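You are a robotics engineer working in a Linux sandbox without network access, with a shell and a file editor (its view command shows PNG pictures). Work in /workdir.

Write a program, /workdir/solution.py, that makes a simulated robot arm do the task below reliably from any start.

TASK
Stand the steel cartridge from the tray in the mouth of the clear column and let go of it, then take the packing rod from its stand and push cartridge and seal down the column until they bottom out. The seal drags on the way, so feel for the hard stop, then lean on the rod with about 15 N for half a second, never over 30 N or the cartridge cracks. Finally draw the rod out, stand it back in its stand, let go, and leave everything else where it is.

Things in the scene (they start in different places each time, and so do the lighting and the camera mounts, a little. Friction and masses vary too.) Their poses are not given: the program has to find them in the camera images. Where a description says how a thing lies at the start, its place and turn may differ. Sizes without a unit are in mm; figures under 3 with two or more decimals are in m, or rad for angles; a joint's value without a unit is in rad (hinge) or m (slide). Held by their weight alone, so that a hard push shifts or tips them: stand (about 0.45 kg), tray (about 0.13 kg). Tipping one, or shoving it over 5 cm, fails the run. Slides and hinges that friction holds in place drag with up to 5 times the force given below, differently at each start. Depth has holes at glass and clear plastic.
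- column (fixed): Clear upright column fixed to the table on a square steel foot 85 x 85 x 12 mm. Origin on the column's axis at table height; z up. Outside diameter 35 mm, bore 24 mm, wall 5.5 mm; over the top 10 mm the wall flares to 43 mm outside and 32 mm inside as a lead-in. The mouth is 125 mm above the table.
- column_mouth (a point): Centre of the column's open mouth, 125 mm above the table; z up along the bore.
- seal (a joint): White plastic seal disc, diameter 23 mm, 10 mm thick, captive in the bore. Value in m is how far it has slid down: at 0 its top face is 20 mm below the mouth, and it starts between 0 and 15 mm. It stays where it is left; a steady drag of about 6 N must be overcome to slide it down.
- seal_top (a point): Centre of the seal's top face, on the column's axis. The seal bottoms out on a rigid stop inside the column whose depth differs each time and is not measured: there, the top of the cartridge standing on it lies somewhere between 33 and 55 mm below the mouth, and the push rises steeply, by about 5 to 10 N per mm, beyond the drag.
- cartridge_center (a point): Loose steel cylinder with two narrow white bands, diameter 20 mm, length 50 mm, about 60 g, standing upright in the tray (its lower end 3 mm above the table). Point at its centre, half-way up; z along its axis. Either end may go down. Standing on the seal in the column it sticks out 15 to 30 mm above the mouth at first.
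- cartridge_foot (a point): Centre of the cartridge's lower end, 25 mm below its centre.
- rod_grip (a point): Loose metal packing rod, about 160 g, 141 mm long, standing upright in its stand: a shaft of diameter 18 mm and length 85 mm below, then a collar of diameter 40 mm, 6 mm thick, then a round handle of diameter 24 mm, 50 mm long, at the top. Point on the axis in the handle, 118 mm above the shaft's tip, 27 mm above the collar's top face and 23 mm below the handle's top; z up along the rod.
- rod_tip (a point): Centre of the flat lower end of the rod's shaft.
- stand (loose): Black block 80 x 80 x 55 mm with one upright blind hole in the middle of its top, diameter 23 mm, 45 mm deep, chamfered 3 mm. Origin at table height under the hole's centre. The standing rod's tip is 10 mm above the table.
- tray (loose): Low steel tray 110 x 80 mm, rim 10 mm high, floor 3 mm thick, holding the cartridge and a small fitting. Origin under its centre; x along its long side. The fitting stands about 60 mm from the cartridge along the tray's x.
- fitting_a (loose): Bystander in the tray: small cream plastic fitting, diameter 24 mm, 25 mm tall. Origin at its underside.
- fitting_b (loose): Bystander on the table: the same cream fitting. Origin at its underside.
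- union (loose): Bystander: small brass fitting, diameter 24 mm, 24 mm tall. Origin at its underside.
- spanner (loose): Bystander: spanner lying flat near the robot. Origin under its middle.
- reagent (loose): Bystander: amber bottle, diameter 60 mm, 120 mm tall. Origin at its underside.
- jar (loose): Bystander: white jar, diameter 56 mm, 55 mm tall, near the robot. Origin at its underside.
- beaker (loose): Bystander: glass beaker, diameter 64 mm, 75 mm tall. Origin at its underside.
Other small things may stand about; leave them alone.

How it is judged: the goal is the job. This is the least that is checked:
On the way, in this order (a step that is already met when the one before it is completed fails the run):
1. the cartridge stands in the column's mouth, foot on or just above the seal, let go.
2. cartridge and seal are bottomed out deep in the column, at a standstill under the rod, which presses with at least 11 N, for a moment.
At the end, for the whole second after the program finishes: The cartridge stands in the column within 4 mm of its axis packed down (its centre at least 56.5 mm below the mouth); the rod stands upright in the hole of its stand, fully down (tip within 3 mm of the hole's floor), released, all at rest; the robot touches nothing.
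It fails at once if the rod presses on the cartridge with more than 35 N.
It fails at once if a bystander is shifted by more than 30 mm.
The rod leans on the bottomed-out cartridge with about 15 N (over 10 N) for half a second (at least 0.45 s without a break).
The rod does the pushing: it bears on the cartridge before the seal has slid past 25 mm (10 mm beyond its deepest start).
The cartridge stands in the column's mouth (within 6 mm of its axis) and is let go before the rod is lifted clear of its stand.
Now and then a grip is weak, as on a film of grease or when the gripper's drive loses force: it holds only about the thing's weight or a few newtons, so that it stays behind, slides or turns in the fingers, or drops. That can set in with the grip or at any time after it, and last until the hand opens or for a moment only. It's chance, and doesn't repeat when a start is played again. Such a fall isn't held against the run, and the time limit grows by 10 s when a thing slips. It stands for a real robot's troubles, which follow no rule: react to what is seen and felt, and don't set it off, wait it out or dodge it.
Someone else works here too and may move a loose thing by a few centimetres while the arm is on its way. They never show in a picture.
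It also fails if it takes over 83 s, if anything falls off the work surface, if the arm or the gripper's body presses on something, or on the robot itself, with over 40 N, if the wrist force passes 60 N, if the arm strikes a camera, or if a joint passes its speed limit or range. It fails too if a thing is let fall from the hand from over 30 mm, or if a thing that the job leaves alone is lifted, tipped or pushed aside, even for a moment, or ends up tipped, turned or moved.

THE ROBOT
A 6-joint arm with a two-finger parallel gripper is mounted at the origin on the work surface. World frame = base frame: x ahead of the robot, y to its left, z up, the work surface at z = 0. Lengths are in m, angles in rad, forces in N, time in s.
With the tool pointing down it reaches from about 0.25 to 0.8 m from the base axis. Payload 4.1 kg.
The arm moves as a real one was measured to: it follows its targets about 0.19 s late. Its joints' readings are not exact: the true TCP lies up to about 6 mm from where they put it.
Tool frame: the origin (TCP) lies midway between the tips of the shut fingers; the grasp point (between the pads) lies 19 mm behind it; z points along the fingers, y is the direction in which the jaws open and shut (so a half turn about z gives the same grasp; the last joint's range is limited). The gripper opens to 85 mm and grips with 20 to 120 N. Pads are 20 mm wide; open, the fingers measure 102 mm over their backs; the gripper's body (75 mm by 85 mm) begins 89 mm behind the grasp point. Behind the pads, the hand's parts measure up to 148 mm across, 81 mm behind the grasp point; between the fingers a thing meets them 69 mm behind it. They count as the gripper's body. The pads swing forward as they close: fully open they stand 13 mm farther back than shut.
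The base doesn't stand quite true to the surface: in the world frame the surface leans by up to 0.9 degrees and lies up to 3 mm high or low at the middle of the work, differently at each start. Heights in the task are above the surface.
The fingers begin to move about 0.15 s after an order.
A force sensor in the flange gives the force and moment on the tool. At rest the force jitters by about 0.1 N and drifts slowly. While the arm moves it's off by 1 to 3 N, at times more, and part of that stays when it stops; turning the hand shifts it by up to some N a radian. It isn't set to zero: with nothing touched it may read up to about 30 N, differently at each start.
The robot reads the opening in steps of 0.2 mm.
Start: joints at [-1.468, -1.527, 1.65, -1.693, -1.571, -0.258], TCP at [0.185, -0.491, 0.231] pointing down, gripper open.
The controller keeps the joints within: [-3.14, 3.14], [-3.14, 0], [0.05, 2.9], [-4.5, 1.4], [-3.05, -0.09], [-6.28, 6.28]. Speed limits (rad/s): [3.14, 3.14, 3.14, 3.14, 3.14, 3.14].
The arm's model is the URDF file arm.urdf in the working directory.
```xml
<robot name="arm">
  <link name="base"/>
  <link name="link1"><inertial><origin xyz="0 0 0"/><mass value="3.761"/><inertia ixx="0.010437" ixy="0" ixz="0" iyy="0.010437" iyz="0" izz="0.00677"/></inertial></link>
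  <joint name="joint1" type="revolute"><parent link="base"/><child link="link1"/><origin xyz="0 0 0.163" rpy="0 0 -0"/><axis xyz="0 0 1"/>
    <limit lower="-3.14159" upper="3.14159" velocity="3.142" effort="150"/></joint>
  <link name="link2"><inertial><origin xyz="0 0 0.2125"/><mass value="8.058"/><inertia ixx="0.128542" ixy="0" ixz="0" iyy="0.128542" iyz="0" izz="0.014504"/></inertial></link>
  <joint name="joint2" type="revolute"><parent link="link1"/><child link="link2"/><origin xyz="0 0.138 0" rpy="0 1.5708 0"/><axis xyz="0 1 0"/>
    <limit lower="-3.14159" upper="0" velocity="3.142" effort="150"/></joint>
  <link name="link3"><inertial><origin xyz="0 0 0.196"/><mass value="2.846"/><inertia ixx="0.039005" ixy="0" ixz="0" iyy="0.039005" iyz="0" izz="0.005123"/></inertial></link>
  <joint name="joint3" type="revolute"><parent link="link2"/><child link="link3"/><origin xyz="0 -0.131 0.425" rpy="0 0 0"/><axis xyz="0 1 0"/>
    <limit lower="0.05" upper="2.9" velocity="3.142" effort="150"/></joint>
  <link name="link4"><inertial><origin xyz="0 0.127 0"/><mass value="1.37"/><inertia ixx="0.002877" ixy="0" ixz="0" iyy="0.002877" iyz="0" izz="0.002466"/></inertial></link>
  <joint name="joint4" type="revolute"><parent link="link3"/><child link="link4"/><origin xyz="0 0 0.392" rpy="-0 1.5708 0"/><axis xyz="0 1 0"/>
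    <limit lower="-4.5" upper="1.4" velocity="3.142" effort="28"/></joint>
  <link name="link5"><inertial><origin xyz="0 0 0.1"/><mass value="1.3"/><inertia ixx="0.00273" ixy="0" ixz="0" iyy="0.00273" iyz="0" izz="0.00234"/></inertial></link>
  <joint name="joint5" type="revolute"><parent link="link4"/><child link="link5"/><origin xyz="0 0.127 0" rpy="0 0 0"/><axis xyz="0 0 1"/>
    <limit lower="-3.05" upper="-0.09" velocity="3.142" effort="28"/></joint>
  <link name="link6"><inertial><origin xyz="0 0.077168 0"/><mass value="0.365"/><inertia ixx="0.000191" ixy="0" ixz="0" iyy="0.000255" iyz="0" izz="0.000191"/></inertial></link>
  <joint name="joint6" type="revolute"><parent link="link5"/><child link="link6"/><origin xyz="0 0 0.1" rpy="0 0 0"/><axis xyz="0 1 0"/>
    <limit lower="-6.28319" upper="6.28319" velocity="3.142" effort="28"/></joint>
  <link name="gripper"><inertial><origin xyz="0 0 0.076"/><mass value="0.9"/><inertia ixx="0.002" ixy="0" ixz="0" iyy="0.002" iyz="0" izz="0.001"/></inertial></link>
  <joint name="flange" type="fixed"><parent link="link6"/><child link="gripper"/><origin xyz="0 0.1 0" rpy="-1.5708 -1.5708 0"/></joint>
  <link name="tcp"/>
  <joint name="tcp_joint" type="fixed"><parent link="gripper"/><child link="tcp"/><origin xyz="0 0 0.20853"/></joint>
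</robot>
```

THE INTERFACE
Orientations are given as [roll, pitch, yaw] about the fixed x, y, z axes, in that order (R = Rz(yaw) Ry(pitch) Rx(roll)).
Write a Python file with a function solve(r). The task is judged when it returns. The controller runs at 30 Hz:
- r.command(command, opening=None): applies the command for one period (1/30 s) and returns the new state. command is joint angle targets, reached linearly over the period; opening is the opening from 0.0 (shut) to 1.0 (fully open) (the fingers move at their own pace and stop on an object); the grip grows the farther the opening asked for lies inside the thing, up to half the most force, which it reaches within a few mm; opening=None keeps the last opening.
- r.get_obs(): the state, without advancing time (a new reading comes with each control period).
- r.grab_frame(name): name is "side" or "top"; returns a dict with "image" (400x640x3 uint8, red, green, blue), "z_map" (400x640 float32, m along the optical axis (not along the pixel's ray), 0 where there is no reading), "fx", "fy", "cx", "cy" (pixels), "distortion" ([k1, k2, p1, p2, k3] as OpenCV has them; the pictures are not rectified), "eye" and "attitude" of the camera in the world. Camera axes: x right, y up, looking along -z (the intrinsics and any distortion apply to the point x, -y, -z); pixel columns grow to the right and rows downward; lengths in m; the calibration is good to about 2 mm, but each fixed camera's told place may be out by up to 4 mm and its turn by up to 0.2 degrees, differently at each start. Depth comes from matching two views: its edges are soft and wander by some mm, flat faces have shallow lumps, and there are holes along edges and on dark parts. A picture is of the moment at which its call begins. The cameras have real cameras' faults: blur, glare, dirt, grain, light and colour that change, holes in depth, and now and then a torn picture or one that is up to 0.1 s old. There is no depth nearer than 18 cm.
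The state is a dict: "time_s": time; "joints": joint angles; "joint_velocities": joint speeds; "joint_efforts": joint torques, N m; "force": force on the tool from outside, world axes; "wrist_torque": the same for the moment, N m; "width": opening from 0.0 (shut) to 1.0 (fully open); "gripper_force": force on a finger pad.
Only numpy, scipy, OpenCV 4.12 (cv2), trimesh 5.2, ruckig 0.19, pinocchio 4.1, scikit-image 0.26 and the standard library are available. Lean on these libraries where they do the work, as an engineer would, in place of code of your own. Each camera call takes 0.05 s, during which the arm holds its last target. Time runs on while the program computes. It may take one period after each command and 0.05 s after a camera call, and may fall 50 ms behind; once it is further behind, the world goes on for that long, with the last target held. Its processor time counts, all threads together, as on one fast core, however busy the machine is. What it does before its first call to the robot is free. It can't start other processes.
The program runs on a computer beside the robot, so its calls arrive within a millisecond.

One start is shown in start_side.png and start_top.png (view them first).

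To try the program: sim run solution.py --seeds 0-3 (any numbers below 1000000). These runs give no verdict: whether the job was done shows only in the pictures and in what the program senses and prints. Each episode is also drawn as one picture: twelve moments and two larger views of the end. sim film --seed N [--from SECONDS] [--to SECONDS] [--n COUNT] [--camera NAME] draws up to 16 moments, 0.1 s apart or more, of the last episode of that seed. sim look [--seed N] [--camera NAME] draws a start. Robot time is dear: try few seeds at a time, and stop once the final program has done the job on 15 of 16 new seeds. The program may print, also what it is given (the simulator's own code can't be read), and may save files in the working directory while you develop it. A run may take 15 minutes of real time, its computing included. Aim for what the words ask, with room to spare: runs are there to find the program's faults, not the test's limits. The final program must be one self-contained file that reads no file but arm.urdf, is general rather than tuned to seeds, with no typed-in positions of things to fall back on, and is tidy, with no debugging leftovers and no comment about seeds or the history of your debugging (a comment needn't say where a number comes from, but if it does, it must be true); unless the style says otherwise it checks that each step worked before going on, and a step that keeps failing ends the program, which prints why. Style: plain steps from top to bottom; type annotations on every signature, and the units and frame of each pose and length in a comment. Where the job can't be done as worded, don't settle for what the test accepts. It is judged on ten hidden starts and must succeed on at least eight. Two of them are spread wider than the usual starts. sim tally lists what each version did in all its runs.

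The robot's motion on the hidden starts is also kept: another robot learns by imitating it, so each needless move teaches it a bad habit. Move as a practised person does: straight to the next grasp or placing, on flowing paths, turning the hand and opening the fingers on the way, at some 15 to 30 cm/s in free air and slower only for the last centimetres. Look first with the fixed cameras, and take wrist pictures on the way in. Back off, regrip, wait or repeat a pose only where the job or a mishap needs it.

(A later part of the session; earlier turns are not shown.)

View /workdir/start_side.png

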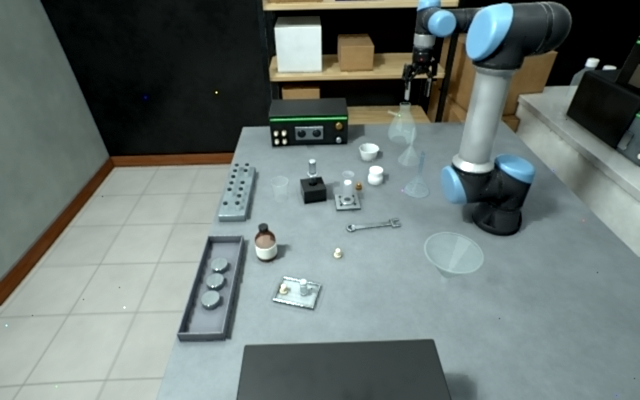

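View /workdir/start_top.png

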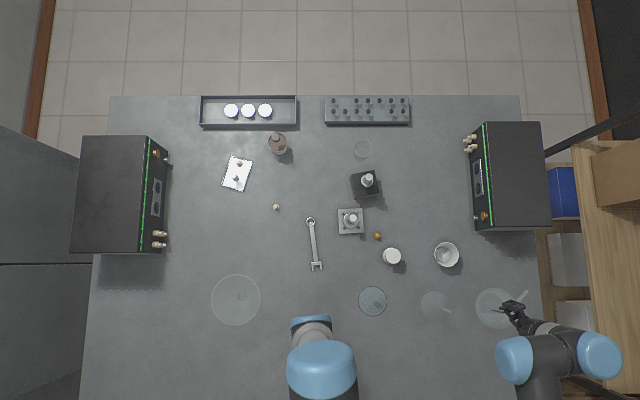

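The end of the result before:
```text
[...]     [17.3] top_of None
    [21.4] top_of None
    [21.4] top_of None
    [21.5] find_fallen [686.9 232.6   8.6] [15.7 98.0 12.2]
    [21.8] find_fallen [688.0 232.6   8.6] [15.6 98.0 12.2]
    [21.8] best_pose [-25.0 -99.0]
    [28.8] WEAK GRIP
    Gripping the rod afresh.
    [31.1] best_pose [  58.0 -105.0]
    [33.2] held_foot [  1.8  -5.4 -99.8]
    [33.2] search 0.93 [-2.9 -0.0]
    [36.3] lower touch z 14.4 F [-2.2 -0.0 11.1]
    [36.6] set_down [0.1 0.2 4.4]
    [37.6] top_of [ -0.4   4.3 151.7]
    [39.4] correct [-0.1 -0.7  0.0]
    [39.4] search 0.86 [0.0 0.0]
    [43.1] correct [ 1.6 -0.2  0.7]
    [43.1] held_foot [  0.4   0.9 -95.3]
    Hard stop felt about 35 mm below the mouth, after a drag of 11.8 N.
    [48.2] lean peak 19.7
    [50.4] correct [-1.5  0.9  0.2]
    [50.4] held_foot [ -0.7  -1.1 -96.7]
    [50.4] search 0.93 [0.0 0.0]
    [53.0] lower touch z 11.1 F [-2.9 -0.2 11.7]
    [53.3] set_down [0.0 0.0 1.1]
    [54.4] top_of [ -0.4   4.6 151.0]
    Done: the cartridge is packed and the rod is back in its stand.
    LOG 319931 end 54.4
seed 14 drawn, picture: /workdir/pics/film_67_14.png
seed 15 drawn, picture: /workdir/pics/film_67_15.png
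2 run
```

```bash
cd /workdir && md5sum solution.py && wc -l solution.py && cat dev/ends.py && cat solution.py | sed -n 1,520p
```

```bash
cd /workdir && sed -n 520,1100p solution.py
```

```text
86a88a0909d5c29ccea3d4308d3f019a  solution.py
1065 solution.py
import cv2,glob,numpy as np
for k in range(2):
    ims=[]
    for s in range(100+8*k,108+8*k):
        im=cv2.imread(sorted(glob.glob(f'/workdir/pics/film_*_{s}.png'))[-1]); c=cv2.resize(im[760:1030,780:1020],None,fx=2,fy=2,interpolation=cv2.INTER_CUBIC); cv2.putText(c,str(s),(5,25),0,.8,(0,255,255),2); ims.append(c)
    cv2.imwrite(f'/workdir/pics/ends{k}.png',np.vstack([np.hstack(ims[:4]),np.hstack(ims[4:])]))
"""Stand a cartridge in a clear column, pack it down with a rod, and put the rod back in its stand.

Lengths are in m, angles in rad, forces in N and times in s. Unless a comment says otherwise, everything is in
the table frame: the world frame, tipped and shifted so that the work surface is its plane z = 0.
    A "place" is [x, y] or [x, y, yaw] of a thing that stands on the table.
    A "pose" is [x, y, z, roll, pitch, yaw] of the TCP. Roll pi and pitch 0 point the fingers straight down.
    A "depth" is a camera's z_map: m along its optical axis, 0 where there is no reading.
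"""

from collections import deque
from dataclasses import dataclass
from typing import Any, NamedTuple

import cv2
import numpy as np
import pinocchio as pin
import ruckig
from scipy.optimize import least_squares

cv2.setNumThreads(1)

Array = np.ndarray
Window = tuple[slice, slice]  # rows and columns of a picture


class Solid(NamedTuple):
    """An upright cylinder or square block."""
    square: bool
    half: float  # m, radius or half the side
    low: float   # m above the table
    high: float  # m above the table


class Part(NamedTuple):
    """A round thing that the hand carries."""
    name: str
    length: float    # m
    diameter: float  # m, where it is gripped
    hang: float      # m, from its foot up its axis to the TCP when it is gripped standing


class Lie(NamedTuple):
    """How a fallen part lies."""
    foot: Array  # m, table frame: centre of the end that belongs at the bottom
    axis: Array  # unit vector, table frame: from the foot along the part


class Mishap(Exception):
    """A step went wrong and is worth another try."""


class Slip(Mishap):
    """The grip has weakened, or the part has moved between the fingers."""


class Failure(Exception):
    """The job cannot go on."""


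# The things, in m. Heights are above the table.
CARTRIDGE = Part("cartridge", 0.050, 0.020, 0.036)
ROD = Part("rod", 0.141, 0.024, 0.100)
CARTRIDGE_SHAPE = [Solid(False, 0.010, 0.003, 0.053)]
STAND_SHAPE = [Solid(True, 0.040, 0.0, 0.055)]
STAND_AND_ROD_SHAPE = STAND_SHAPE + [Solid(False, 0.009, 0.055, 0.095), Solid(False, 0.020, 0.095, 0.101),
                                     Solid(False, 0.012, 0.101, 0.151)]
COLUMN_FOOT_SHAPE = [Solid(True, 0.0425, 0.0, 0.012)]
COLLAR_TOP = 0.091           # above the rod's tip
TRAY_FLOOR = 0.003
STAND_TOP, STAND_FLOOR = 0.055, 0.010
MOUTH = 0.125
SEAL_RANGE = (0.090, 0.105)  # the seal's top at the start
STOP_RANGE = (0.070, 0.092)  # the cartridge's top once it has bottomed out
CLEAR = 0.178                # whatever travels this high passes over the rod and the loaded column

# The hand, in m, in the tool frame.
FULL_OPENING, OPENING = 0.085, 0.056
BODY_RADIUS, BODY_SPAN = 0.0362, (0.14, 0.28)  # the round stretch behind the fingers, as the side camera sees it
BODY_BIAS = 0.003                              # a fit to it lands this much farther from the base than the fingertips
WRIST_CAP = 0.3595                             # the flat top of the wrist, behind the TCP
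SENSOR = 0.30                                  # the point that the wrist torque is taken about, behind the TCP
HAND_OUTLINE = np.array(                       # points that span the open fingers, knuckles and body, with a margin
    [(x, side * y, -back) for back in np.arange(0.005, 0.13, 0.012) for x in (-0.022, 0.0, 0.022) for side in (-1, 1)
     for y in np.arange(np.interp(back, [0.03, 0.09], [0.048, 0.086]), 0.03 if back < 0.07 else 0.0, -0.013)]
    + [(0.053 * np.cos(angle), 0.053 * np.sin(angle), -back)
       for angle in np.arange(24) * np.pi / 12 for back in np.arange(0.10, 0.37, 0.015)])
WRIST_OUTLINE = np.array(                      # table axes: points under a wrist joint, from its centre
    [(x, y, -0.07) for x in np.linspace(-0.05, 0.05, 6) for y in np.linspace(-0.05, 0.05, 6)])
JAWS_ACROSS = -np.pi / 2  # rad, the yaw at which the side camera looks in between the fingers

# The arm.
TICK = 1 / 30        # s
STIFFNESS = 13000.0  # N/m, of the arm against a push from below
JOINT_MARGIN = np.array([0.1, 0.1, 0.3, 0.1, 0.3, 0.1])  # rad, kept from the limits and the singular poses at them
JOINT_STEP = 2.5 * TICK  # rad, the most that a joint is asked to turn in one period

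# The job.
LEAN_FORCE, LEAN_TIME = 15.0, 0.7  # N, s
MOST_FORCE = 27.0                  # N, where pushing stops whatever the drag
ATTEMPTS = 4

UP = np.array([0.0, 0.0, 1.0])
MIDDLE = np.array([0.5, 0.0, 0.0])  # m, world frame: the point that the table's lean is measured about
GRID = 0.002                        # m, the cell of a plan view, which covers the arm's reach in front of it
GRID_X, GRID_Y = np.arange(0.15, 0.9, GRID), np.arange(-0.56, 0.56, GRID)


# ---------------------------------------------------------------------------------------------------- seeing

def between(values: Array, low: float | Array, high: float | Array) -> Array:
    return (values > low) & (values < high)


def merged(frames: list[dict[str, Any]]) -> Array:
    """The mean depth of several frames."""
    stack = np.stack([frame["z_map"] for frame in frames])
    count = (stack > 0).sum(0, dtype=np.float32)
    return np.where(2 * count >= len(stack), stack.sum(0) / np.maximum(count, 1), 0)


def table_frame(plane: Array) -> pin.SE3:
    """The table frame in the world frame, from the surface's [x slope, y slope, height in m at MIDDLE]."""
    rotation = pin.Quaternion.FromTwoVectors(UP, np.array([-plane[0], -plane[1], 1.0])).matrix()
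    return pin.SE3(rotation, MIDDLE + plane[2] * UP - rotation @ MIDDLE)


class Camera:
    """A fixed depth camera, levelled on the table as it sees it."""

    def __init__(self, r: Any, name: str) -> None:
        self.r, self.name = r, name
        frames = [r.grab_frame(name) for _ in range(3)]
        frame = frames[0]
        self.first = merged(frames)  # depth of the untouched scene
        self.survey = self.first     # the latest depth with the arm out of the way
        self.matrix = np.array([[frame["fx"], 0, frame["cx"]], [0, frame["fy"], frame["cy"]], [0, 0, 1]])
        self.distortion = np.asarray(frame["distortion"], float)
        rows, columns = self.first.shape
        pixels = np.mgrid[:rows, :columns][::-1].reshape(2, -1).T.astype(np.float32)
        rays = np.c_[cv2.undistortPoints(pixels[:, None], self.matrix, self.distortion)[:, 0], np.ones(len(pixels))]
        rotation = pin.rpy.rpyToMatrix(np.asarray(frame["attitude"], float)) @ np.diag([1.0, -1.0, -1.0])

        surface = frame["eye"] + rays[::3] @ rotation.T * self.first.reshape(-1, 1)[::3] - MIDDLE  # m, world axes
        surface = surface[(abs(surface) < [0.3, 0.45, 0.03]).all(1)]
        design, flat = np.c_[surface[:, :2], np.ones(len(surface))], np.ones(len(surface), bool)
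        for tolerance in (0.012, 0.006, 0.004, 0.004):  # m
            self.plane = np.linalg.lstsq(design[flat], surface[flat, 2], rcond=None)[0]
            flat = abs(surface[:, 2] - design @ self.plane) < tolerance

        mount = table_frame(self.plane).actInv(pin.SE3(rotation, np.asarray(frame["eye"], float)))
        self.eye, self.rotation = mount.translation.copy(), mount.rotation.copy()  # m, table frame
        self.rays = (rays @ self.rotation.T).reshape(rows, columns, 3).astype(np.float32)  # table frame, per m depth

    def grab(self, count: int) -> Array:
        return merged([self.r.grab_frame(self.name) for _ in range(count)])

    def project(self, points: Array) -> Array:
        """The pixels [column, row] of points (m, table frame)."""
        local = (points - self.eye) @ self.rotation
        return cv2.projectPoints(local, np.zeros(3), np.zeros(3), self.matrix, self.distortion)[0][:, 0]

    def window(self, place: Array, reach: float, low: float, high: float) -> Window:
        """The pixels that cover `reach` (m) around a place, between two heights (m)."""
        sides = (-reach, reach)
        pixels = self.project(np.array([[place[0] + x, place[1] + y, z]
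                                        for x in sides for y in sides for z in (low, high)]))
        size = np.array(self.first.shape[::-1])
        first = np.clip(pixels.min(0), 0, size - 4).astype(int)
        last = np.clip(pixels.max(0) + 2, first + 4, size).astype(int)
        return np.s_[first[1]:last[1], first[0]:last[0]]

    def points(self, depth: Array, window: Window = np.s_[:, :]) -> Array:
        """The point (m, table frame) that each pixel sees, NaN in holes."""
        return self.eye + self.rays[window] * np.where(depth[window] > 0, depth[window], np.nan)[..., None]

    def points_near(self, depth: Array, place: Array, radius: float, low: float, high: float) -> Array:
        """The points (m, table frame) seen within `radius` (m) of a place, between two heights (m)."""
        points = self.points(depth, self.window(place, radius, low, high)).reshape(-1, 3)
        return points[(np.hypot(*(points[:, :2] - place[:2]).T) < radius) & between(points[:, 2], low, high)]

    def top_of(self, depth: Array, place: Array, low: float, high: float) -> Array | None:
        """The top (m, table frame) of a part that stands near a place and ends between two heights (m)."""
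        points = self.points_near(depth, place, 0.03, low, high)
        if len(points) < 12:
            return None
        z = np.percentile(points[:, 2], 90)
        return np.r_[np.median(points[points[:, 2] > z - 0.005, :2], axis=0), z]

    def heading(self, place: Array) -> Array:
        """The unit vector [x, y] from the camera towards a place."""
        towards = place[:2] - self.eye[:2]
        return towards / np.linalg.norm(towards)

    def sees_past(self, depth: Array, points: Array) -> Array:
        """Which of the points (m, table frame) are seen to lie in free air."""
        pixels = np.clip(self.project(points).round().astype(int), 0, np.array(depth.shape[::-1]) - 1)
        return depth[pixels[:, 1], pixels[:, 0]] > (points - self.eye) @ self.rotation[:, 2] + 0.005

    def plan_view(self, depth: Array, z: float) -> Array:
        """The height (m) seen in the direction of each grid cell, with the grid laid `z` (m) above the table."""
        to_ray = self.rotation.T @ np.c_[[0, GRID, 0], [GRID, 0, 0], np.array([GRID_X[0], GRID_Y[0], z]) - self.eye]
        maps = cv2.initUndistortRectifyMap(self.matrix, self.distortion, np.linalg.inv(to_ray), np.eye(3),
                                           (len(GRID_Y), len(GRID_X)), cv2.CV_32FC1)
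        heights = np.where(depth > 0, self.eye[2] + self.rays[..., 2] * depth, np.nan)
        return cv2.remap(heights.astype(np.float32), *maps, cv2.INTER_NEAREST)

    def render(self, rays: Array, shape: list[Solid], place: Array) -> Array:
        """The depth along rays (3 x rows x columns) of a shape that stands at a place on a bare table."""
        ex, ey, ez = (float(value) for value in self.eye - [place[0], place[1], 0])
        dx, dy, dz = rays
        depth = -ez / dz
        for solid in shape:
            if solid.square:
                c, s = float(np.cos(place[2])), float(np.sin(place[2]))
                slabs = [(c * dx + s * dy + 1e-9, c * ex + s * ey), (c * dy - s * dx + 1e-9, c * ey - s * ex)]
                spans = [(-start / slope, solid.half / abs(slope)) for slope, start in slabs]
            else:
                level = dx * dx + dy * dy
                chord = (solid.half ** 2 - (ex * dy - ey * dx) ** 2 / level) / level
                spans = [(-(ex * dx + ey * dy) / level, np.sign(chord) * np.sqrt(abs(chord)))]
            near, far = (solid.high - ez) / dz, (solid.low - ez) / dz
            for middle, spread in spans:
                near, far = np.maximum(near, middle - spread), np.minimum(far, middle + spread)
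            depth = np.where(near < far, np.minimum(depth, near), depth)
        return depth

    def fit(self, depth: Array, shape: list[Solid], guess: Array) -> Array:
        """The place, near a guessed one, at which a shape explains the depth best."""
        window = self.window(guess, shape[0].half * 1.2 + 0.012, 0.0, shape[-1].high)
        seen = depth[window]
        fine = 3 if seen.size < 1500 else 2
        rays = cv2.resize(self.rays[window], None, fx=fine, fy=fine).transpose(2, 0, 1).copy()
        steps = np.array([0.001, 0.001, 0.03])[:len(guess)]  # m, m, rad

        def misfit(place: Array) -> Array:
            model = cv2.resize(self.render(rays, shape, place), seen.shape[::-1], interpolation=cv2.INTER_AREA)
            return np.where(seen > 0, cv2.GaussianBlur(model, (0, 0), 0.85) - seen, 0).ravel().astype(float)

        def slopes(place: Array) -> Array:
            return np.stack([(misfit(place + d) - misfit(place - d)) / (2 * d.sum()) for d in np.diag(steps)], 1)

        return least_squares(misfit, guess, slopes, loss="cauchy", f_scale=0.008, x_scale=steps,
                             max_nfev=8, xtol=1e-4, ftol=3e-3).x

    def search(self, depth: Array, shape: list[Solid], last: Array) -> tuple[Array, float]:
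        """The rough place of a shape within 7 cm of its last one, and how well it matches there (up to 1)."""
        half, high = shape[0].half, shape[0].high
        band = (0.032, high + 0.01)  # m: above the fittings and below the waiting fingers
        inner, outer = (self.window(last, half * 1.2 + margin, 0.0, high) for margin in (0.012, 0.08))
        rays = self.rays[inner].transpose(2, 0, 1)
        template = between(self.eye[2] + rays[2] * self.render(rays, shape[:1], last), *band)
        seen = between(self.points(depth, outer)[..., 2], *band)
        scores = cv2.matchTemplate(seen.astype(np.float32), template.astype(np.float32), cv2.TM_CCOEFF_NORMED)
        _, score, _, (column, row) = cv2.minMaxLoc(scores)
        centre = np.argwhere(template).mean(0).round().astype(int)
        was, now = self.rays[inner][tuple(centre)], self.rays[outer][tuple(centre + [row, column])]
        place = last.copy()
        place[:2] += (now[:2] / now[2] - was[:2] / was[2]) * (np.mean(band) - self.eye[2])
        return place, score


def share(mask: Array, inner: float, outer: float) -> Array:
    """For each cell of a plan view, the share of a ring around it (radii in m) that lies in the mask."""
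    cells = int(outer / GRID)
    radius = np.hypot(*np.mgrid[-cells:cells + 1, -cells:cells + 1]) * GRID
    ring = ((radius >= inner) & (radius <= outer)).astype(np.float32)
    return cv2.filter2D(mask.astype(np.float32), -1, ring / ring.sum())


def best_place(score: Array, least: float) -> Array | None:
    """The place with the best score in a plan view, if that is good enough."""
    _, best, _, (column, row) = cv2.minMaxLoc(cv2.GaussianBlur(score, (0, 0), 1.5))
    return np.array([GRID_X[row], GRID_Y[column]]) if best > least else None


def with_yaw(face: Array, place: Array) -> Array:
    """The place of a square about 0.08 m wide, with the yaw shown by its corners in a plan-view mask."""
    rows, columns = np.nonzero(face & between(np.hypot(GRID_X[:, None] - place[0], GRID_Y - place[1]), 0.04, 0.056))
    corners = np.arctan2(GRID_Y[columns] - place[1], GRID_X[rows] - place[0])
    return np.r_[place, np.angle(-np.exp(4j * corners).sum()) / 4]


class Scene:
    """Where the things are, as the two cameras see them."""

    def __init__(self, r: Any) -> None:
        self.top, self.side = top, side = Camera(r, "top"), Camera(r, "side")
        self.table = table_frame((top.plane + side.plane) / 2)
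        self.column = self.find_column(top.first)        # place
        self.stand = self.find_stand(top.first)          # place
        self.cartridge = self.find_cartridge(top.first)  # place
        for name, place in (("column", self.column), ("stand", self.stand), ("cartridge", self.cartridge)):
            if place is None:
                raise Failure(f"the top camera does not show the {name}")
        seal = top.points_near(top.first, self.column, 0.012, SEAL_RANGE[0] - 0.01, SEAL_RANGE[1] + 0.01)[:, 2]
        self.seal = float(np.clip(np.median(seal), *SEAL_RANGE)) if len(seal) > 3 else SEAL_RANGE[1]  # m, its top

        # Shift the side camera until it agrees with the top one.
        things = [(COLUMN_FOOT_SHAPE, self.column), (STAND_AND_ROD_SHAPE, self.stand),
                  (CARTRIDGE_SHAPE, self.cartridge)]
        side.eye[:2] += np.median([(place - side.fit(side.first, shape, place))[:2] for shape, place in things], 0)

    def find_column(self, depth: Array) -> Array | None:
        """The place of a low, wide foot around something clear or tall, in a top depth."""
        foot = between(self.top.plan_view(depth, 0.012), 0.007, 0.018)
        tube = ~(self.top.plan_view(depth, 0.06) < 0.07)
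        place = best_place(share(foot, 0.026, 0.041) * share(tube, 0.0, 0.015), 0.3)
        return None if place is None else self.top.fit(depth, COLUMN_FOOT_SHAPE, with_yaw(foot, place))

    def find_stand(self, depth: Array) -> Array | None:
        """The place of a free-standing block as wide and high as the stand, in a top depth."""
        heights = self.top.plan_view(depth, STAND_TOP)
        face = between(heights, STAND_TOP - 0.008, STAND_TOP + 0.008)
        place = best_place(share(face, 0.02, 0.038) * share(~(heights > 0.045), 0.058, 0.066) ** 2, 0.4)
        return None if place is None else self.top.fit(depth, STAND_AND_ROD_SHAPE, with_yaw(face, place))

    def find_cartridge(self, depth: Array) -> Array | None:
        """The place of a thin post as high as the cartridge, by preference on the tray's floor, in a top depth."""
        heights = self.top.plan_view(depth, TRAY_FLOOR + CARTRIDGE.length)
        tray = share(between(self.top.plan_view(depth, TRAY_FLOOR), 0.0015, 0.013), 0.018, 0.034)
        post = share(between(heights, 0.036, 0.062), 0.0, 0.007) * share(heights < 0.02, 0.024, 0.034) ** 3
        place = best_place(post * (1 + tray) / 2, 0.36)
        return None if place is None else self.top.fit(depth, CARTRIDGE_SHAPE, place)

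    def find_fallen(self, depth: Array, part: Part) -> Lie | None:
        """How a part lies or leans, from what is new in a top depth."""
        points = self.top.points(depth)
        heights, before = np.nan_to_num(points[..., 2]), np.nan_to_num(self.top.points(self.top.first)[..., 2])
        new = between(heights, 0.011, ROD.length) & ~between(heights - before, -0.015, 0.008)
        new &= between(points[..., 0], GRID_X[0], GRID_X[-1]) & between(points[..., 1], GRID_Y[0], GRID_Y[-1])
        from_stand = (points[..., :2] - self.stand[:2]) @ pin.rpy.rpyToMatrix(0.0, 0.0, self.stand[2])[:2, :2]
        new &= (abs(from_stand).max(-1) > STAND_SHAPE[0].half + 0.004) | (heights > STAND_TOP + 0.007)
        ridge = heights > cv2.dilate(heights, np.ones((3, 3), np.uint8)) - 0.008  # clear of the soft edges
        blobs = cv2.morphologyEx(new.astype(np.uint8), cv2.MORPH_OPEN, np.ones((3, 3), np.uint8))
        count, labels = cv2.connectedComponents(blobs)
        best, least = None, 0.35
        for label in range(1, count):
            blob = points[(labels == label) & ridge]
            if len(blob) > 20:
                length, width, _ = np.ptp(blob @ main_axes(blob).T, axis=0)
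                misfit = abs(length / part.length - 1) + max(width / (2 * part.diameter) - 1, 0)
                if misfit < least:
                    best, least = blob, misfit
        return None if best is None else lie_of(part, best)

    def look_again(self, depth: Array, shape: list[Solid], last: Array) -> tuple[Array, bool]:
        """The place of a loose thing that may have been moved, from a side depth, and whether it was seen."""
        place, score = self.side.search(depth, shape, last)
        if score < 0.6:
            return last, False
        if np.linalg.norm(place - last) > 0.005:
            place = self.side.fit(depth, shape, place)
        return (place if np.linalg.norm((place - last)[:2]) > 0.008 else last), True

    def hand_offset(self, depth: Array, tcp: Array) -> Array:
        """How far [x, y] (m) a side depth shows the downward-pointing hand from where the joints put its TCP."""
        body = self.side.points_near(depth, tcp, 0.056, tcp[2] + BODY_SPAN[0], tcp[2] + BODY_SPAN[1])[:, :2] - tcp[:2]
        if len(body) < 100:
            return np.zeros(2)

        def misfit(centre: Array) -> Array:
            return np.hypot(*(body - centre).T) - BODY_RADIUS

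        centre = least_squares(misfit, np.zeros(2), loss="cauchy", f_scale=0.003).x
        return centre - BODY_BIAS * tcp[:2] / np.linalg.norm(tcp[:2])

    def wrist_offset(self, depth: Array, tcp: Array) -> float:
        """How much higher (m) a top depth shows the downward-pointing hand than the joints put it."""
        z = tcp[2] + WRIST_CAP  # m
        cap = self.top.points_near(depth, tcp, 0.02, z - 0.016, z + 0.016)
        return float(np.median(cap[:, 2]) - z) if len(cap) > 30 else 0.0

    def held_foot(self, depth: Array, tcp: Array, floor: float) -> Array | None:
        """The foot (m, table frame) of a part that hangs from the fingers above the height `floor` (m)."""
        # A thin part's depth is smeared towards whatever is close behind it: leave such pixels out.
        close = depth < (tcp - self.side.eye) @ self.side.rotation[:, 2] + 0.2
        depth = np.where(cv2.dilate(depth * close, np.ones((5, 5), np.uint8)) - depth < 0.06, depth, 0)
        points = self.side.points_near(depth, tcp, 0.04, floor + 0.009, tcp[2] - 0.012)
        if len(points) < 15:
            return None
        points[:, :2] += 0.0065 * self.side.heading(tcp)  # from the near face to the axis
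        offsets = points - (tcp + 0.01 * UP)
        lean = np.median(offsets[:, :2] / offsets[:, 2:], axis=0)
        points = points[np.hypot(*(offsets[:, :2] - lean * offsets[:, 2:]).T) < 0.008]
        if len(points) < 10:
            return None
        z = np.sort(points[:, 2])[2]
        return np.r_[np.median(points[points[:, 2] < z + 0.025, :2], axis=0), z]

    def obstruction(self, outline: Array) -> int:
        """How many of the points (m, table frame) at the height of the things no camera saw to be in free air."""
        outline = outline[between(outline[:, 2], 0.02, CLEAR)]
        if len(outline) == 0:
            return 0
        free = self.top.sees_past(self.top.survey, outline) | self.side.sees_past(self.side.survey, outline)
        return int(np.sum(~free))


def main_axes(points: Array) -> Array:
    """The principal directions of some points, as rows, the longest first."""
    return np.linalg.svd(points - points.mean(0), full_matrices=False)[2]


def lie_of(part: Part, ridge: Array) -> Lie:
    """How a fallen part lies, from points (m, table frame) along its upper side."""
    axis = main_axes(ridge)[0]
    if part is CARTRIDGE and abs(axis[2]) < 0.2:  # too short to show a small slope
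        axis = np.r_[axis[:2], 0.0] / np.linalg.norm(axis[:2])
    upward = (UP - axis[2] * axis) / np.linalg.norm(axis[:2])
    middle = (np.min(ridge @ axis) + np.max(ridge @ axis)) / 2
    along, above = ridge @ axis - middle, ridge @ upward
    if part is CARTRIDGE:
        centre = ridge.mean(0) - along.mean() * axis + (np.percentile(above, 80) - above.mean() - 0.010) * upward
        centre[2] = max(centre[2], part.diameter / 2)
    else:  # the collar stands out most, and lies nearer the handle's end
        collar = np.median(along[above > np.percentile(above, 92)])
        radius = np.where((along - collar) * collar > 0, 0.012, 0.009)
        core = (ridge - 0.7 * radius[:, None] * upward)[abs(along - collar) > 0.012]
        centre, direction = core.mean(0) + (middle - core.mean(0) @ axis) * axis, main_axes(core)[0]
        axis = direction * np.sign(direction @ axis * collar)
    return Lie(centre - axis * part.length / 2, axis)


# ---------------------------------------------------------------------------------------------------- moving

def at_height(pose: Array, z: float) -> Array:
    """A pose moved straight up or down to a height (m)."""
    return np.r_[pose[:2], z, pose[3:]]


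@dataclass
class Stroke:
    """A smooth straight move that is under way. Strokes that overlap in time add up to a rounded path."""
    change: Array               # of the pose
    profile: ruckig.Trajectory  # the share of the change against time
    time: float = 0.0           # s
    done: float = 0.0           # share


def plan_stroke(change: Array, speed: float) -> Stroke:
    """A jerk-limited stroke for a change of pose, at a top speed in m/s. A turn of 1 rad counts as 0.22 m."""
    length = max(np.linalg.norm(change[:3]), 0.22 * np.linalg.norm(change[3:]), 1e-4)  # m
    limits, profile = ruckig.InputParameter(1), ruckig.Trajectory(1)
    limits.target_position = [1.0]
    limits.max_velocity, limits.max_acceleration, limits.max_jerk = [speed / length], [0.8 / length], [4.0 / length]
    ruckig.Ruckig(1).calculate(limits, profile)
    return Stroke(change, profile)


class Arm:
    """The arm, the gripper and the force sensor."""

    def __init__(self, r: Any, model: pin.Model, table: pin.SE3) -> None:
        self.r, self.model, self.data, self.tcp = r, model, model.createData(), model.getFrameId("tcp")
        self.table = table.copy()  # the table frame in the frame that the joints' readings describe
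        self.readings = deque([r.get_obs()], maxlen=6)
        self.joints = np.array(self.readings[-1]["joints"])  # rad, as last commanded
        start = self.forward(self.joints)
        self.target = np.r_[start.translation, pin.rpy.matrixToRpy(start.rotation)]  # pose, as last commanded
        self.target[3] %= 2 * np.pi
        self.goal = self.target.copy()  # pose once all strokes have ended
        self.home = self.target.copy()  # pose that leaves the top camera's view free
        self.strokes: list[Stroke] = []
        self.opening = FULL_OPENING  # m
        self.zero = np.zeros(6)      # N and N m, world axes: the sensor's reading with nothing touched
        self.held = 0.0              # m, the opening read on gripping; 0 while the hand is empty
        self.foot = np.zeros(3)      # m, tool frame: the foot of the part in the hand
        self.pitch = 0.0             # rad, the pitch at which that part is upright
        self.slipped = False         # whether it may have moved in the fingers

    def forward(self, joints: Array) -> pin.SE3:
        """The tool frame in the table frame (m) for some joint angles."""
        pin.framesForwardKinematics(self.model, self.data, joints)
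        return self.table.actInv(self.data.oMf[self.tcp])

    def inverse(self, pose: Array, joints: Array) -> Array:
        """The joint angles for a pose, starting from nearby ones."""
        wanted = pin.SE3(pin.rpy.rpyToMatrix(pose[3:]), pose[:3])
        for _ in range(3):
            error = pin.log6(self.forward(joints).actInv(wanted)).vector
            joints = joints + np.linalg.solve(pin.computeFrameJacobian(self.model, self.data, joints, self.tcp), error)
        return joints

    def outline(self, pose: Array) -> Array | None:
        """Points (m, table frame) around the hand and wrist at a pose; None if the way there nears a joint limit."""
        joints = self.joints
        low = np.minimum(self.model.lowerPositionLimit + JOINT_MARGIN, joints - 0.01)   # rad
        high = np.maximum(self.model.upperPositionLimit - JOINT_MARGIN, joints + 0.01)  # rad
        for waypoint in np.linspace(self.target, pose, 16):
            joints = self.inverse(waypoint, joints)
            if not np.all(between(joints, low, high)):
                return None
        hand = self.forward(joints)
        wrist = [self.table.actInv(self.data.oMi[joint]).translation + WRIST_OUTLINE for joint in (4, 5, 6)]
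        return np.vstack([hand.translation + HAND_OUTLINE @ hand.rotation.T, *wrist])

    def position(self) -> Array:
        """Where the TCP is now (m, table frame)."""
        return self.forward(np.array(self.r.get_obs()["joints"])).translation

    def correct(self, error: Array) -> None:
        """Take in that the TCP truly lies `error` (m, table frame) from where it was thought to be."""
        self.table.translation -= self.table.rotation @ error
        self.target[:3] += error
        self.goal[:3] += error

    def width(self) -> float:
        """The opening as read (m). The fingers flex, so it reads up to 5 mm under the size of a gripped part."""
        return self.readings[-1]["width"] * FULL_OPENING

    def weak(self) -> bool:
        return self.readings[-1]["gripper_force"] < 35.0

    def step(self) -> None:
        """Run one control period, and watch the grip."""
        for stroke in self.strokes:
            stroke.time = min(stroke.time + TICK, stroke.profile.duration)
            done = stroke.profile.at_time(stroke.time)[0][0]
            self.target += (done - stroke.done) * stroke.change
            stroke.done = done
```

```text
            stroke.done = done
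        self.strokes = [stroke for stroke in self.strokes if stroke.time < stroke.profile.duration]
        turn = self.inverse(self.target, self.joints) - self.joints
        self.joints = np.clip(self.joints + turn * JOINT_STEP / max(abs(turn).max(), JOINT_STEP),
                              self.model.lowerPositionLimit + 0.05, self.model.upperPositionLimit - 0.05)
        self.readings.append(self.r.command(self.joints, self.opening / FULL_OPENING))
        if self.held and self.width() < self.held - 0.007:
            self.held, self.opening = 0.0, OPENING
            self.halt()
            raise Mishap("it has slipped out of the fingers")
        if self.held and (self.weak() or abs(self.width() - self.held) > 0.0007):
            self.slipped = True

    def wait(self, seconds: float) -> None:
        for _ in range(round(seconds / TICK)):
            self.step()

    def halt(self, push: float = 0.0) -> None:
        """Stop at the present height, pressing down with about `push` (N) if something is in the way."""
        self.strokes = []
        self.target[2] = self.position()[2] - push / STIFFNESS
        self.goal = self.target.copy()
        self.step()

    def finish(self, early: float = 0.0, firm: bool = False) -> None:
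        """Go on until `early` (s) before the strokes end. With `firm`, a slip interrupts."""
        while any(stroke.profile.duration - stroke.time > early for stroke in self.strokes):
            self.step()
            jolt = self.readings[-1]["force"] - self.readings[0]["force"]  # N, world axes
            if max(np.linalg.norm(jolt[:2]), jolt[2]) > 22.0:
                self.halt()
                raise Mishap("the hand bumped into something")
            if firm and self.slipped:
                raise Slip("the grip has given way")

    def move(self, goal: Array, speed: float = 0.28, early: float = 0.0, firm: bool = False) -> None:
        """Add a stroke to a pose, at a top speed in m/s, and follow it as `finish` does."""
        self.strokes.append(plan_stroke(goal - self.goal, speed))
        self.goal = goal.copy()
        self.finish(early, firm)

    def swoop(self, goal: Array, cruise: float, firm: bool = False) -> None:
        """Go across at a TCP height (m) and curve down to a pose. The last stretch is straight down."""
        over = at_height(goal, cruise)
        self.move(over, early=np.clip(plan_stroke(goal - over, 0.22).profile.duration - 0.25, 0.0, 0.55), firm=firm)
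        self.move(goal, 0.22)

    def rise(self, z: float, early: float = 0.0, firm: bool = False) -> None:
        """Go straight up to a TCP height (m), unless the hand is that high already."""
        if self.goal[2] < z:
            self.move(at_height(self.goal, z), 0.22, early, firm)

    def glide(self, velocity: Array) -> None:
        """Move for one period at a velocity (m/s, table frame)."""
        self.target[:3] += velocity * TICK
        self.goal[:3] += velocity * TICK
        self.step()

    def wrench(self, count: int) -> Array:
        """The mean of the last readings of force and torque (N and N m, world axes)."""
        return np.mean([np.r_[state["force"], state["wrist_torque"]] for state in self.readings][-count:], axis=0)

    def ease_in(self, speed: float) -> None:
        """Start down at a steady speed (m/s) through free air, and zero the force sensor on the way."""
        for _ in range(7):
            self.glide(-speed * UP)
        self.zero = self.wrench(4)

    def force(self) -> Array:
        """The force (N) on the held part's foot. Across the tool it is taken from the torque, which is quieter."""
        force, torque = np.split(self.wrench(2) - self.zero, 2)
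        lever = pin.rpy.rpyToMatrix(self.target[3:]) @ (self.foot + [0.0, 0.0, SENSOR])  # m, world axes
        return (np.cross(torque, lever) + lever * (lever @ force)) / (lever @ lever)

    def feel_down(self, speed: float) -> None:
        """Go down for one period at up to `speed` (m/s), slowing and giving way when pushed from the side."""
        force = self.force()
        side = max(np.linalg.norm(force[:2]), 1e-6)
        excess = max(side - 0.6 - 0.2 * max(force[2], 0.0), 0.0)  # N, beyond noise and friction
        self.glide(np.r_[force[:2] / side * min(0.004 * excess, 0.010), -speed * max(1 - excess / 1.5, 0.15)])

    def lower(self, z: float, speed: float, stay: bool = False) -> bool:
        """Feel the way down to a TCP height (m) at a speed (m/s). True if something was met on the way.

        With `stay`, this lasts until the lagging arm has arrived; otherwise the next move takes over in motion."""
        for _ in range(round(15.0 / TICK)):
            force, left = self.force(), self.target[2] - z
            if force[2] > 3.0 + min(np.linalg.norm(force[:2]), 5.0):
                self.halt()
                return True
            if left < 0.0002 and (not stay or self.position()[2] < z + 0.001):
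                return False
            self.feel_down(np.clip(left / TICK, 0.0, speed))
        raise Failure("the arm does not get down")

    def grip(self, part: Part) -> None:
        """Close the fingers and check that they hold the part."""
        self.opening = 0.0
        self.wait(0.3)
        for _ in range(30):
            self.step()
            if abs(self.readings[-3]["width"] - self.readings[-1]["width"]) < 0.004:
                break
        if not part.diameter - 0.009 < self.width() < part.diameter + 0.004:
            self.release()
            raise Mishap(f"the fingers missed the {part.name}")
        self.held, self.slipped = self.width(), self.weak()

    def release(self) -> None:
        self.held, self.opening = 0.0, OPENING
        self.wait(0.3)

    def hang(self) -> float:
        """How far (m) the held part's foot is below the TCP when the part is upright."""
        return -(pin.rpy.rpyToMatrix(np.pi, self.pitch, 0.0) @ self.foot)[2]

    def carrying(self, foot: Array, yaw: float) -> Array:
        """The pose that holds the part upright with its foot at a point (m, table frame)."""
        attitude = np.array([np.pi, self.pitch, yaw])
        return np.r_[foot - pin.rpy.rpyToMatrix(attitude) @ self.foot, attitude]

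    def foot_position(self) -> Array:
        """Where the held part's foot is now (m, table frame)."""
        return self.position() + pin.rpy.rpyToMatrix(self.target[3:]) @ self.foot


# ---------------------------------------------------------------------------------------------------- handling

def best_pose(arm: Arm, scene: Scene, poses: list[Array]) -> Array:
    """The first of the poses that is in reach and leaves the hand room, or else the least cramped one."""
    best, least = None, 12  # outline points
    for pose in poses:
        outline = arm.outline(pose)
        if outline is not None and (blocked := scene.obstruction(outline)) < least:
            best, least = pose, blocked
            if blocked <= 2:
                break
    if best is None:
        raise Failure("the hand has no room or no reach there")
    return best


def yaws(arm: Arm, upright: bool = True) -> list[float]:
    """The yaws (rad) to choose from: first those that need little turning and show an upright hand's jaws."""
    def cost(yaw: float) -> float:
        return upright * abs(np.sin(yaw - JAWS_ACROSS)) + 0.3 * abs(yaw - arm.goal[5])

    return sorted(JAWS_ACROSS + np.radians(np.arange(-180, 180, 15)), key=cost)


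def calibrate(arm: Arm, scene: Scene) -> tuple[Array, Array]:
    """Look at the arriving hand and correct the arm by what is seen.

    Returns the side depth, and where the TCP was (m, table frame) when that was taken."""
    for _ in range(12):
        if np.linalg.norm(arm.position()[:2] - arm.target[:2]) < 0.002:
            break
        arm.step()
    before = arm.position()
    side = scene.side.grab(2)
    after = arm.position()
    tcp, error = 0.7 * before + 0.3 * after, np.zeros(3)  # each picture is of the start of its call
    if abs(arm.goal[4]) < 0.01:
        top = scene.top.grab(1)
        error = np.r_[scene.hand_offset(side, tcp), scene.wrist_offset(top, after)]
        arm.correct(error)
    return side, tcp + error


def reach_over(arm: Arm, grasp: Array, z: float) -> None:
    """Take the opening hand over the things, to the height `z` (m) above a grasp pose."""
    cruise = max(CLEAR + 0.012, z)  # m
    arm.opening = OPENING
    arm.rise(cruise, early=0.4)
    arm.swoop(at_height(grasp, z), cruise)


def reach_for_standing(arm: Arm, scene: Scene, part: Part, foot: Array) -> tuple[Array, Array]:
    """Bring the hand to just above a part standing on `foot` (m, table frame). Returns the grasp and a side depth."""
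    grasp = best_pose(arm, scene, [np.r_[foot + part.hang * UP, np.pi, 0.0, yaw] for yaw in yaws(arm)])
    reach_over(arm, grasp, foot[2] + part.length + 0.028)
    return grasp, calibrate(arm, scene)[0]


def take(arm: Arm, part: Part, grasp: Array, seen: bool, lie: Lie | None = None) -> None:
    """Go down to a grasp pose and grip. The way down is felt unless the part has just been seen."""
    above = at_height(grasp, arm.goal[2])
    arm.move(above, early=0.3 if np.linalg.norm(above - arm.goal) < 0.012 else 0.15)
    arm.foot, arm.pitch = np.zeros(3), 0.0
    if seen:
        arm.move(grasp, 0.15)
    else:
        arm.finish()
        arm.ease_in(0.03)
        if arm.lower(grasp[2] + 0.004, 0.03) or arm.lower(grasp[2], 0.01, stay=True):
            if arm.goal[2] > grasp[2] + 0.006:
                raise Mishap(f"a finger met something beside the {part.name}")
    arm.grip(part)
    if lie is None:
        arm.foot = np.array([0.0, 0.0, part.hang])
    else:
        to_tool = pin.rpy.rpyToMatrix(grasp[3:]).T
        arm.foot, axis = to_tool @ (lie.foot - arm.position()), to_tool @ lie.axis
        arm.foot[1], arm.pitch = 0.0, -np.arctan2(axis[0], -axis[2])


def take_fallen(arm: Arm, scene: Scene, part: Part, lie: Lie) -> None:
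    """Grip a lying part with the hand slanted towards its foot, so that tipping the hand stands it upright."""
    ends = [lie] + ([Lie(lie.foot + part.length * lie.axis, -lie.axis)] if part is CARTRIDGE else [])
    along = part.hang if part is CARTRIDGE else part.hang + 0.008  # m: slanted pads need room beside the collar
    options = []
    for end in ends:
        yaw = JAWS_ACROSS + (np.arctan2(-end.axis[1], -end.axis[0]) - JAWS_ACROSS + np.pi) % (2 * np.pi) - np.pi
        turn = np.arccos(end.axis[2])  # rad, to stand it up; best shared equally between picking and placing
        for slant in np.radians([0, 15, 25, 35, 45, 55]):
            pose = np.r_[end.foot + along * end.axis + 0.001 * UP, np.pi, -slant, yaw]
            options.append((abs(slant - turn / 2) + 0.1 * abs(yaw - arm.goal[5]), pose, end))
    options.sort(key=lambda option: option[0])
    grasp = best_pose(arm, scene, [pose for _, pose, _ in options])
    reach_over(arm, grasp, grasp[2] + 0.04)
    take(arm, part, grasp, False, next(end for _, pose, end in options if pose is grasp))


def lift(arm: Arm, part: Part) -> None:
    """Lift the held part clear of everything. If the grip gives way, set the part back and grip it afresh."""
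    start = arm.goal[2]  # m
    for _ in range(ATTEMPTS):
        try:
            arm.rise(CLEAR + arm.hang(), early=0.5, firm=True)
            return
        except Slip:
            arm.halt()
        arm.wait(0.1)
        if arm.position()[2] > start + 0.002:
            arm.ease_in(0.0)
            if arm.lower(start, 0.02, stay=True) and arm.goal[2] > start + 0.035:
                arm.rise(CLEAR + arm.hang(), early=0.5)  # it will not go back, and would topple if let go here
                return
        print(f"Gripping the {part.name} afresh.")
        arm.release()
        arm.move(at_height(arm.goal, start), 0.1)
        arm.grip(part)
    raise Failure(f"the grip on the {part.name} keeps giving way")


def back_off(arm: Arm) -> None:
    """After a mishap that leaves the part in the hand, lift it clear and doubt how it hangs."""
    arm.wait(0.25)
    arm.slipped = True
    arm.rise(CLEAR + arm.hang(), early=0.5)


def carry(arm: Arm, scene: Scene, part: Part, place: Array, floor: float, rim: float) -> Array:
    """Bring the held part, upright, to just above `rim` (m) at a place where it is to go down to `floor` (m).

    Checks how it hangs in the fingers, and returns a side depth."""
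    foot = np.r_[place[:2], floor]
    yaw = best_pose(arm, scene, [arm.carrying(foot, yaw) for yaw in yaws(arm, arm.pitch == 0.0)])[5]
    low = rim + 0.022                                # m, for the foot to wait at
    high = low + max(part.length - part.hang, 0.02)  # m, with room for it to hang lower than thought
    try:
        wait_at = high if arm.slipped or arm.pitch != 0.0 else low
        arm.swoop(arm.carrying(np.r_[place[:2], wait_at], yaw), CLEAR + arm.hang(), firm=True)
    except Slip:
        arm.move(arm.carrying(np.r_[place[:2], max(CLEAR, high)], yaw), 0.22)
    side, tcp = calibrate(arm, scene)
    seen, to_tool = scene.held_foot(side, tcp, rim), pin.rpy.rpyToMatrix(arm.goal[3:]).T
    if seen is not None:
        # The reading is rough, so a sideways shift counts only if there is cause for doubt, and never along the jaws.
        shift = seen - tcp - to_tool.T @ arm.foot  # m, table frame
        doubt = arm.slipped or arm.pitch != 0.0
        shift[:2] *= doubt and np.linalg.norm(shift[:2]) > 0.005
        shift[2] *= shift[2] < (-0.003 if doubt else -0.010)
        arm.foot += to_tool @ shift * [1.0, 0.0, 1.0]
    return side


def line_up(arm: Arm, place: Array, rim: float, speed: float) -> None:
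    """Bring the held part's foot over a place, just above `rim` (m), and start it down at a speed (m/s)."""
    goal = arm.carrying(np.r_[place[:2], rim + 0.016], arm.goal[5])
    arm.move(goal, 0.15, early=0.3 if np.linalg.norm(goal - arm.goal) < 0.015 else 0.0)
    arm.ease_in(speed)


def set_down(arm: Arm, part: Part, place: Array, floor: float, rim: float) -> None:
    """Feel the held part into the hole at a place, from its `rim` to its `floor` (heights in m), and let go."""
    line_up(arm, place, rim, 0.025)
    centre, hang = arm.goal[:2].copy(), arm.hang()  # m
    shortest = min(hang, part.hang)                 # m, the least that the foot can be below the TCP
    floor = max(floor, rim + 0.02 * abs(np.sin(arm.pitch)) - hang)  # slanted fingers may meet the rim first
    for aside in 0.001 * np.array([(0, 5), (0, -5), (5, 0), (-5, 0), (6, 6), (6, -6), (-6, -6), (-6, 6), (0, 0)]):
        if not arm.lower(max(rim - 0.011 + shortest, floor + 0.008 + hang), 0.025):
            break
        # Caught at the rim: follow the lead-in if it pushes to one side, otherwise try a little aside.
        force = arm.force()
        side = np.linalg.norm(force[:2])
        xy = arm.goal[:2] + 0.0025 * force[:2] / side if side > 0.35 * force[2] else centre + aside
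        for _ in range(6):
            arm.glide(0.02 * UP)
        arm.move(np.r_[xy, arm.goal[2:]])
    else:
        raise Mishap("it does not go into the hole")
    if not arm.lower(floor + 0.005 + hang, 0.035):
        arm.lower(floor - 0.012 + shortest, 0.010, stay=True)
    if arm.foot_position()[2] > floor + 0.010:
        raise Mishap("it sticks before it is down")
    arm.release()


def stand_back(arm: Arm, scene: Scene) -> Array:
    """Take the arm out of the way and survey the table. Returns the top depth."""
    arm.move(arm.home)
    arm.wait(0.2)
    scene.side.survey, scene.top.survey = scene.side.grab(2), scene.top.grab(3)
    return scene.top.survey


def fallen(scene: Scene, depth: Array, part: Part) -> Lie:
    """How a fallen part lies once it has stopped rolling, starting from a top depth."""
    lie = scene.find_fallen(depth, part)
    for _ in range(20):
        last, lie = lie, scene.find_fallen(scene.top.grab(6), part)
        if last is None and lie is None:
            raise Failure(f"the {part.name} has fallen where the top camera does not show it")
        if last is not None and lie is not None:
            middles = [each.foot + each.axis * part.length / 2 for each in (last, lie)]
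            if np.linalg.norm(middles[0] - middles[1]) < 0.002:
                return lie
    raise Failure(f"the fallen {part.name} does not come to rest")


# ---------------------------------------------------------------------------------------------------- the job

def take_cartridge(arm: Arm, scene: Scene) -> None:
    """Grip the standing cartridge by its top, after a last look at where it is."""
    grasp, side = reach_for_standing(arm, scene, CARTRIDGE, np.r_[scene.cartridge, TRAY_FLOOR])
    scene.cartridge, seen = scene.look_again(side, CARTRIDGE_SHAPE, scene.cartridge)
    if not seen and scene.side.sees_past(side, np.array([[*scene.cartridge, z] for z in (0.03, 0.04)])).all():
        raise Mishap("it is no longer where it stood")
    take(arm, CARTRIDGE, np.r_[scene.cartridge, grasp[2:]], seen)


def retake_cartridge(arm: Arm, scene: Scene) -> None:
    """After a mishap, find the cartridge and grip it again, unless it has ended up in the column."""
    arm.wait(0.25)
    arm.rise(CLEAR + 0.012)
    arm.wait(0.2)
    side = scene.side.grab(2)
    highest = SEAL_RANGE[1] + CARTRIDGE.length + 0.008  # m, its top if it stands on the seal
    if scene.side.top_of(side, scene.column, MOUTH + 0.004, highest) is not None:
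        return
    place, seen = scene.look_again(side, CARTRIDGE_SHAPE, scene.cartridge)
    if not seen:
        top = stand_back(arm, scene)
        if scene.top.top_of(top, scene.column, MOUTH - 0.005, highest) is not None:
            return
        place = scene.find_cartridge(top)
        if place is None:
            take_fallen(arm, scene, CARTRIDGE, fallen(scene, top, CARTRIDGE))
            return
    scene.cartridge = place
    take_cartridge(arm, scene)


def load_cartridge(arm: Arm, scene: Scene) -> None:
    """Stand the cartridge on the seal and let go of it."""
    for attempt in range(ATTEMPTS):
        try:
            if arm.held:
                back_off(arm)
            else:
                if attempt == 0:
                    take_cartridge(arm, scene)
                else:
                    retake_cartridge(arm, scene)
                if not arm.held:  # it has dropped into the column by itself
                    return
                lift(arm, CARTRIDGE)
            carry(arm, scene, CARTRIDGE, scene.column, scene.seal, MOUTH)
            set_down(arm, CARTRIDGE, scene.column, scene.seal, MOUTH)
            if not arm.slipped and arm.pitch == 0.0:
                scene.column[:2] = arm.foot_position()[:2]  # the bore, as felt
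            return
        except Mishap as mishap:
            print(f"Cartridge: {mishap}.")
    raise Failure("the cartridge could not be stood in the column")


def take_rod(arm: Arm, scene: Scene) -> None:
    """Grip the rod in its stand by the handle, after a last look at where it is."""
    grasp, side = reach_for_standing(arm, scene, ROD, np.r_[scene.stand[:2], STAND_FLOOR])
    scene.stand, seen = scene.look_again(side, STAND_AND_ROD_SHAPE, scene.stand)
    take(arm, ROD, np.r_[scene.stand[:2], grasp[2:]], seen)


def rod_in_stand(scene: Scene, camera: Camera, depth: Array) -> bool:
    """Whether a depth shows the rod's top where it is when the rod is fully down in its stand."""
    z = STAND_FLOOR + ROD.length  # m
    top = camera.top_of(depth, scene.stand, z - 0.025, z + 0.02)
    return top is not None and abs(top[2] - z) < 0.008


def retake_rod(arm: Arm, scene: Scene, packed: bool) -> None:
    """After a mishap, find the rod and grip it again, unless the packing is done and it is back in its stand."""
    highest = scene.seal + CARTRIDGE.length + ROD.length  # m, its top if it stands on the cartridge
    over_column = np.linalg.norm(arm.goal[:2] - scene.column[:2]) < 0.06
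    arm.wait(0.25)
    arm.rise(highest + 0.03 if over_column else CLEAR + 0.012)
    arm.wait(0.2)
    for camera in (scene.side, scene.top):
        depth = camera.grab(2) if camera is scene.side else stand_back(arm, scene)
        if camera is scene.top and (stand := scene.find_stand(depth)) is not None:
            scene.stand = stand
        if rod_in_stand(scene, camera, depth):
            if not packed:
                take_rod(arm, scene)
            return
        top = camera.top_of(depth, scene.column, STOP_RANGE[0] + ROD.length - 0.02, highest + 0.015)
        if top is not None and (over_column or camera is scene.top):
            grasp, _ = reach_for_standing(arm, scene, ROD, top - ROD.length * UP)
            take(arm, ROD, grasp, False)
            return
    take_fallen(arm, scene, ROD, fallen(scene, depth, ROD))


def push_to_stop(arm: Arm, scene: Scene) -> None:
    """Push the cartridge down against the seal's drag until the force rises steeply."""
    start = scene.seal + CARTRIDGE.length  # m, the cartridge's top
    line_up(arm, scene.column, max(start, MOUTH), 0.03)
    trail: deque[tuple[float, float]] = deque()  # TCP height (m) and force (N) over the last 3 mm
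    drag = 0.0                                   # N, the most force that the seal has kept sliding under
    longest = arm.hang()                         # m, the most that the tip can be below the TCP
    touched, careful, regrips = False, False, 0
    for _ in range(round(45.0 / TICK)):
        z, force = arm.position()[2], arm.force()[2]
        if not touched and force > 3.0:
            touched, longest = True, max(longest, z - start)
            arm.foot[2] = longest
        sliding = arm.weak() and force > 5.0
        if sliding:  # the fingers go down the handle until they push on the collar
            arm.foot[2] = ROD.hang
        tip = z - arm.hang()  # m
        if touched:
            scene.seal = min(tip, start) - CARTRIDGE.length
        if tip < STOP_RANGE[0] - 0.02:
            break
        if sliding and z - COLLAR_TOP < MOUTH - 0.02 and regrips < ATTEMPTS:  # here the bore holds the rod upright
            print("Gripping the rod afresh.")
            arm.halt()
            arm.release()
            arm.wait(0.15)
            arm.grip(ROD)
            regrips += 1
            continue

        trail.append((z, force))
        while trail[0][0] > z + 0.003:
            drag = max(drag, min(each for _, each in trail))
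            trail.popleft()
        limit = np.clip(drag + 4.0, LEAN_FORCE + 1.5, MOST_FORCE) if drag > 3.0 else MOST_FORCE  # N
        if careful and force > limit:
            arm.halt(LEAN_FORCE)
            if z - longest > STOP_RANGE[1] + 0.008:
                raise Mishap("it jams above the hard stop")
            print(f"Hard stop felt about {1000 * (MOUTH - tip):.0f} mm below the mouth, after a drag of {drag:.1f} N.")
            return
        if not careful and force > 22.0:
            arm.halt(LEAN_FORCE)
            arm.wait(0.2)
            careful = True
        # The arm stops late, which adds about 1 N for each mm/s: go slowly wherever the stop can be.
        careful = careful or arm.target[2] - longest < STOP_RANGE[1] + 0.005
        arm.feel_down(0.001 * np.clip(28.0 - limit, 2.0, 6.0) if careful else 0.03)
    raise Mishap("no hard stop was felt")


def lean(arm: Arm) -> None:
    """Hold LEAN_FORCE until the rod has stood still under it for LEAN_TIME."""
    heights: deque[float] = deque(maxlen=round(LEAN_TIME / TICK))  # m, of the TCP while the force has been right
    for _ in range(round(8.0 / TICK)):
        excess = arm.force()[2] - LEAN_FORCE  # N
        if abs(excess) < 2.0:
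            heights.append(arm.position()[2])
        else:
            heights.clear()
        if len(heights) == heights.maxlen and np.ptp(heights) < 0.0002:
            return
        arm.glide(UP * excess * 2.5 / STIFFNESS)
    raise Mishap("it does not come to a standstill under the lean")


def return_rod(arm: Arm, scene: Scene) -> None:
    """Stand the lifted rod in its stand, let go, and check from above it that it stays there."""
    side = carry(arm, scene, ROD, scene.stand, STAND_FLOOR, STAND_TOP)
    scene.stand, _ = scene.look_again(side, STAND_SHAPE, scene.stand)
    set_down(arm, ROD, scene.stand, STAND_FLOOR, STAND_TOP)
    arm.rise(CLEAR + 0.012)
    arm.wait(0.1)
    if not rod_in_stand(scene, scene.side, scene.side.grab(2)):
        raise Mishap("it is not seen standing in its stand")


def pack_cartridge(arm: Arm, scene: Scene) -> None:
    """Take the rod, pack the cartridge down with it, and put it back."""
    packed = False
    for attempt in range(ATTEMPTS + 1):
        try:
            if arm.held:
                back_off(arm)
            else:
                if attempt == 0:
                    take_rod(arm, scene)
                else:
                    retake_rod(arm, scene, packed)
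                if not arm.held:  # the packing is done and it is back in its stand
                    return
                lift(arm, ROD)
            if not packed and arm.pitch != 0.0:  # picked up slanted after a fall: grip it properly first
                return_rod(arm, scene)
                take_rod(arm, scene)
                lift(arm, ROD)
            if not packed:
                top = scene.seal + CARTRIDGE.length  # m
                carry(arm, scene, ROD, scene.column, STOP_RANGE[0], max(top, MOUTH))
                push_to_stop(arm, scene)
                lean(arm)
                packed = True
                arm.held, arm.slipped = arm.width(), arm.weak()
                lift(arm, ROD)
            return_rod(arm, scene)
            return
        except Mishap as mishap:
            print(f"Rod: {mishap}.")
    raise Failure("the rod could not be put back" if packed else "the cartridge could not be packed down")


def solve(r: Any) -> None:
    model = pin.buildModelFromUrdf("arm.urdf")
    try:
        scene = Scene(r)
        arm = Arm(r, model, scene.table)
        load_cartridge(arm, scene)
        pack_cartridge(arm, scene)
        print("Done: the cartridge is packed and the rod is back in its stand.")
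    except Failure as failure:
        print(f"Stopped: {failure}.")
```

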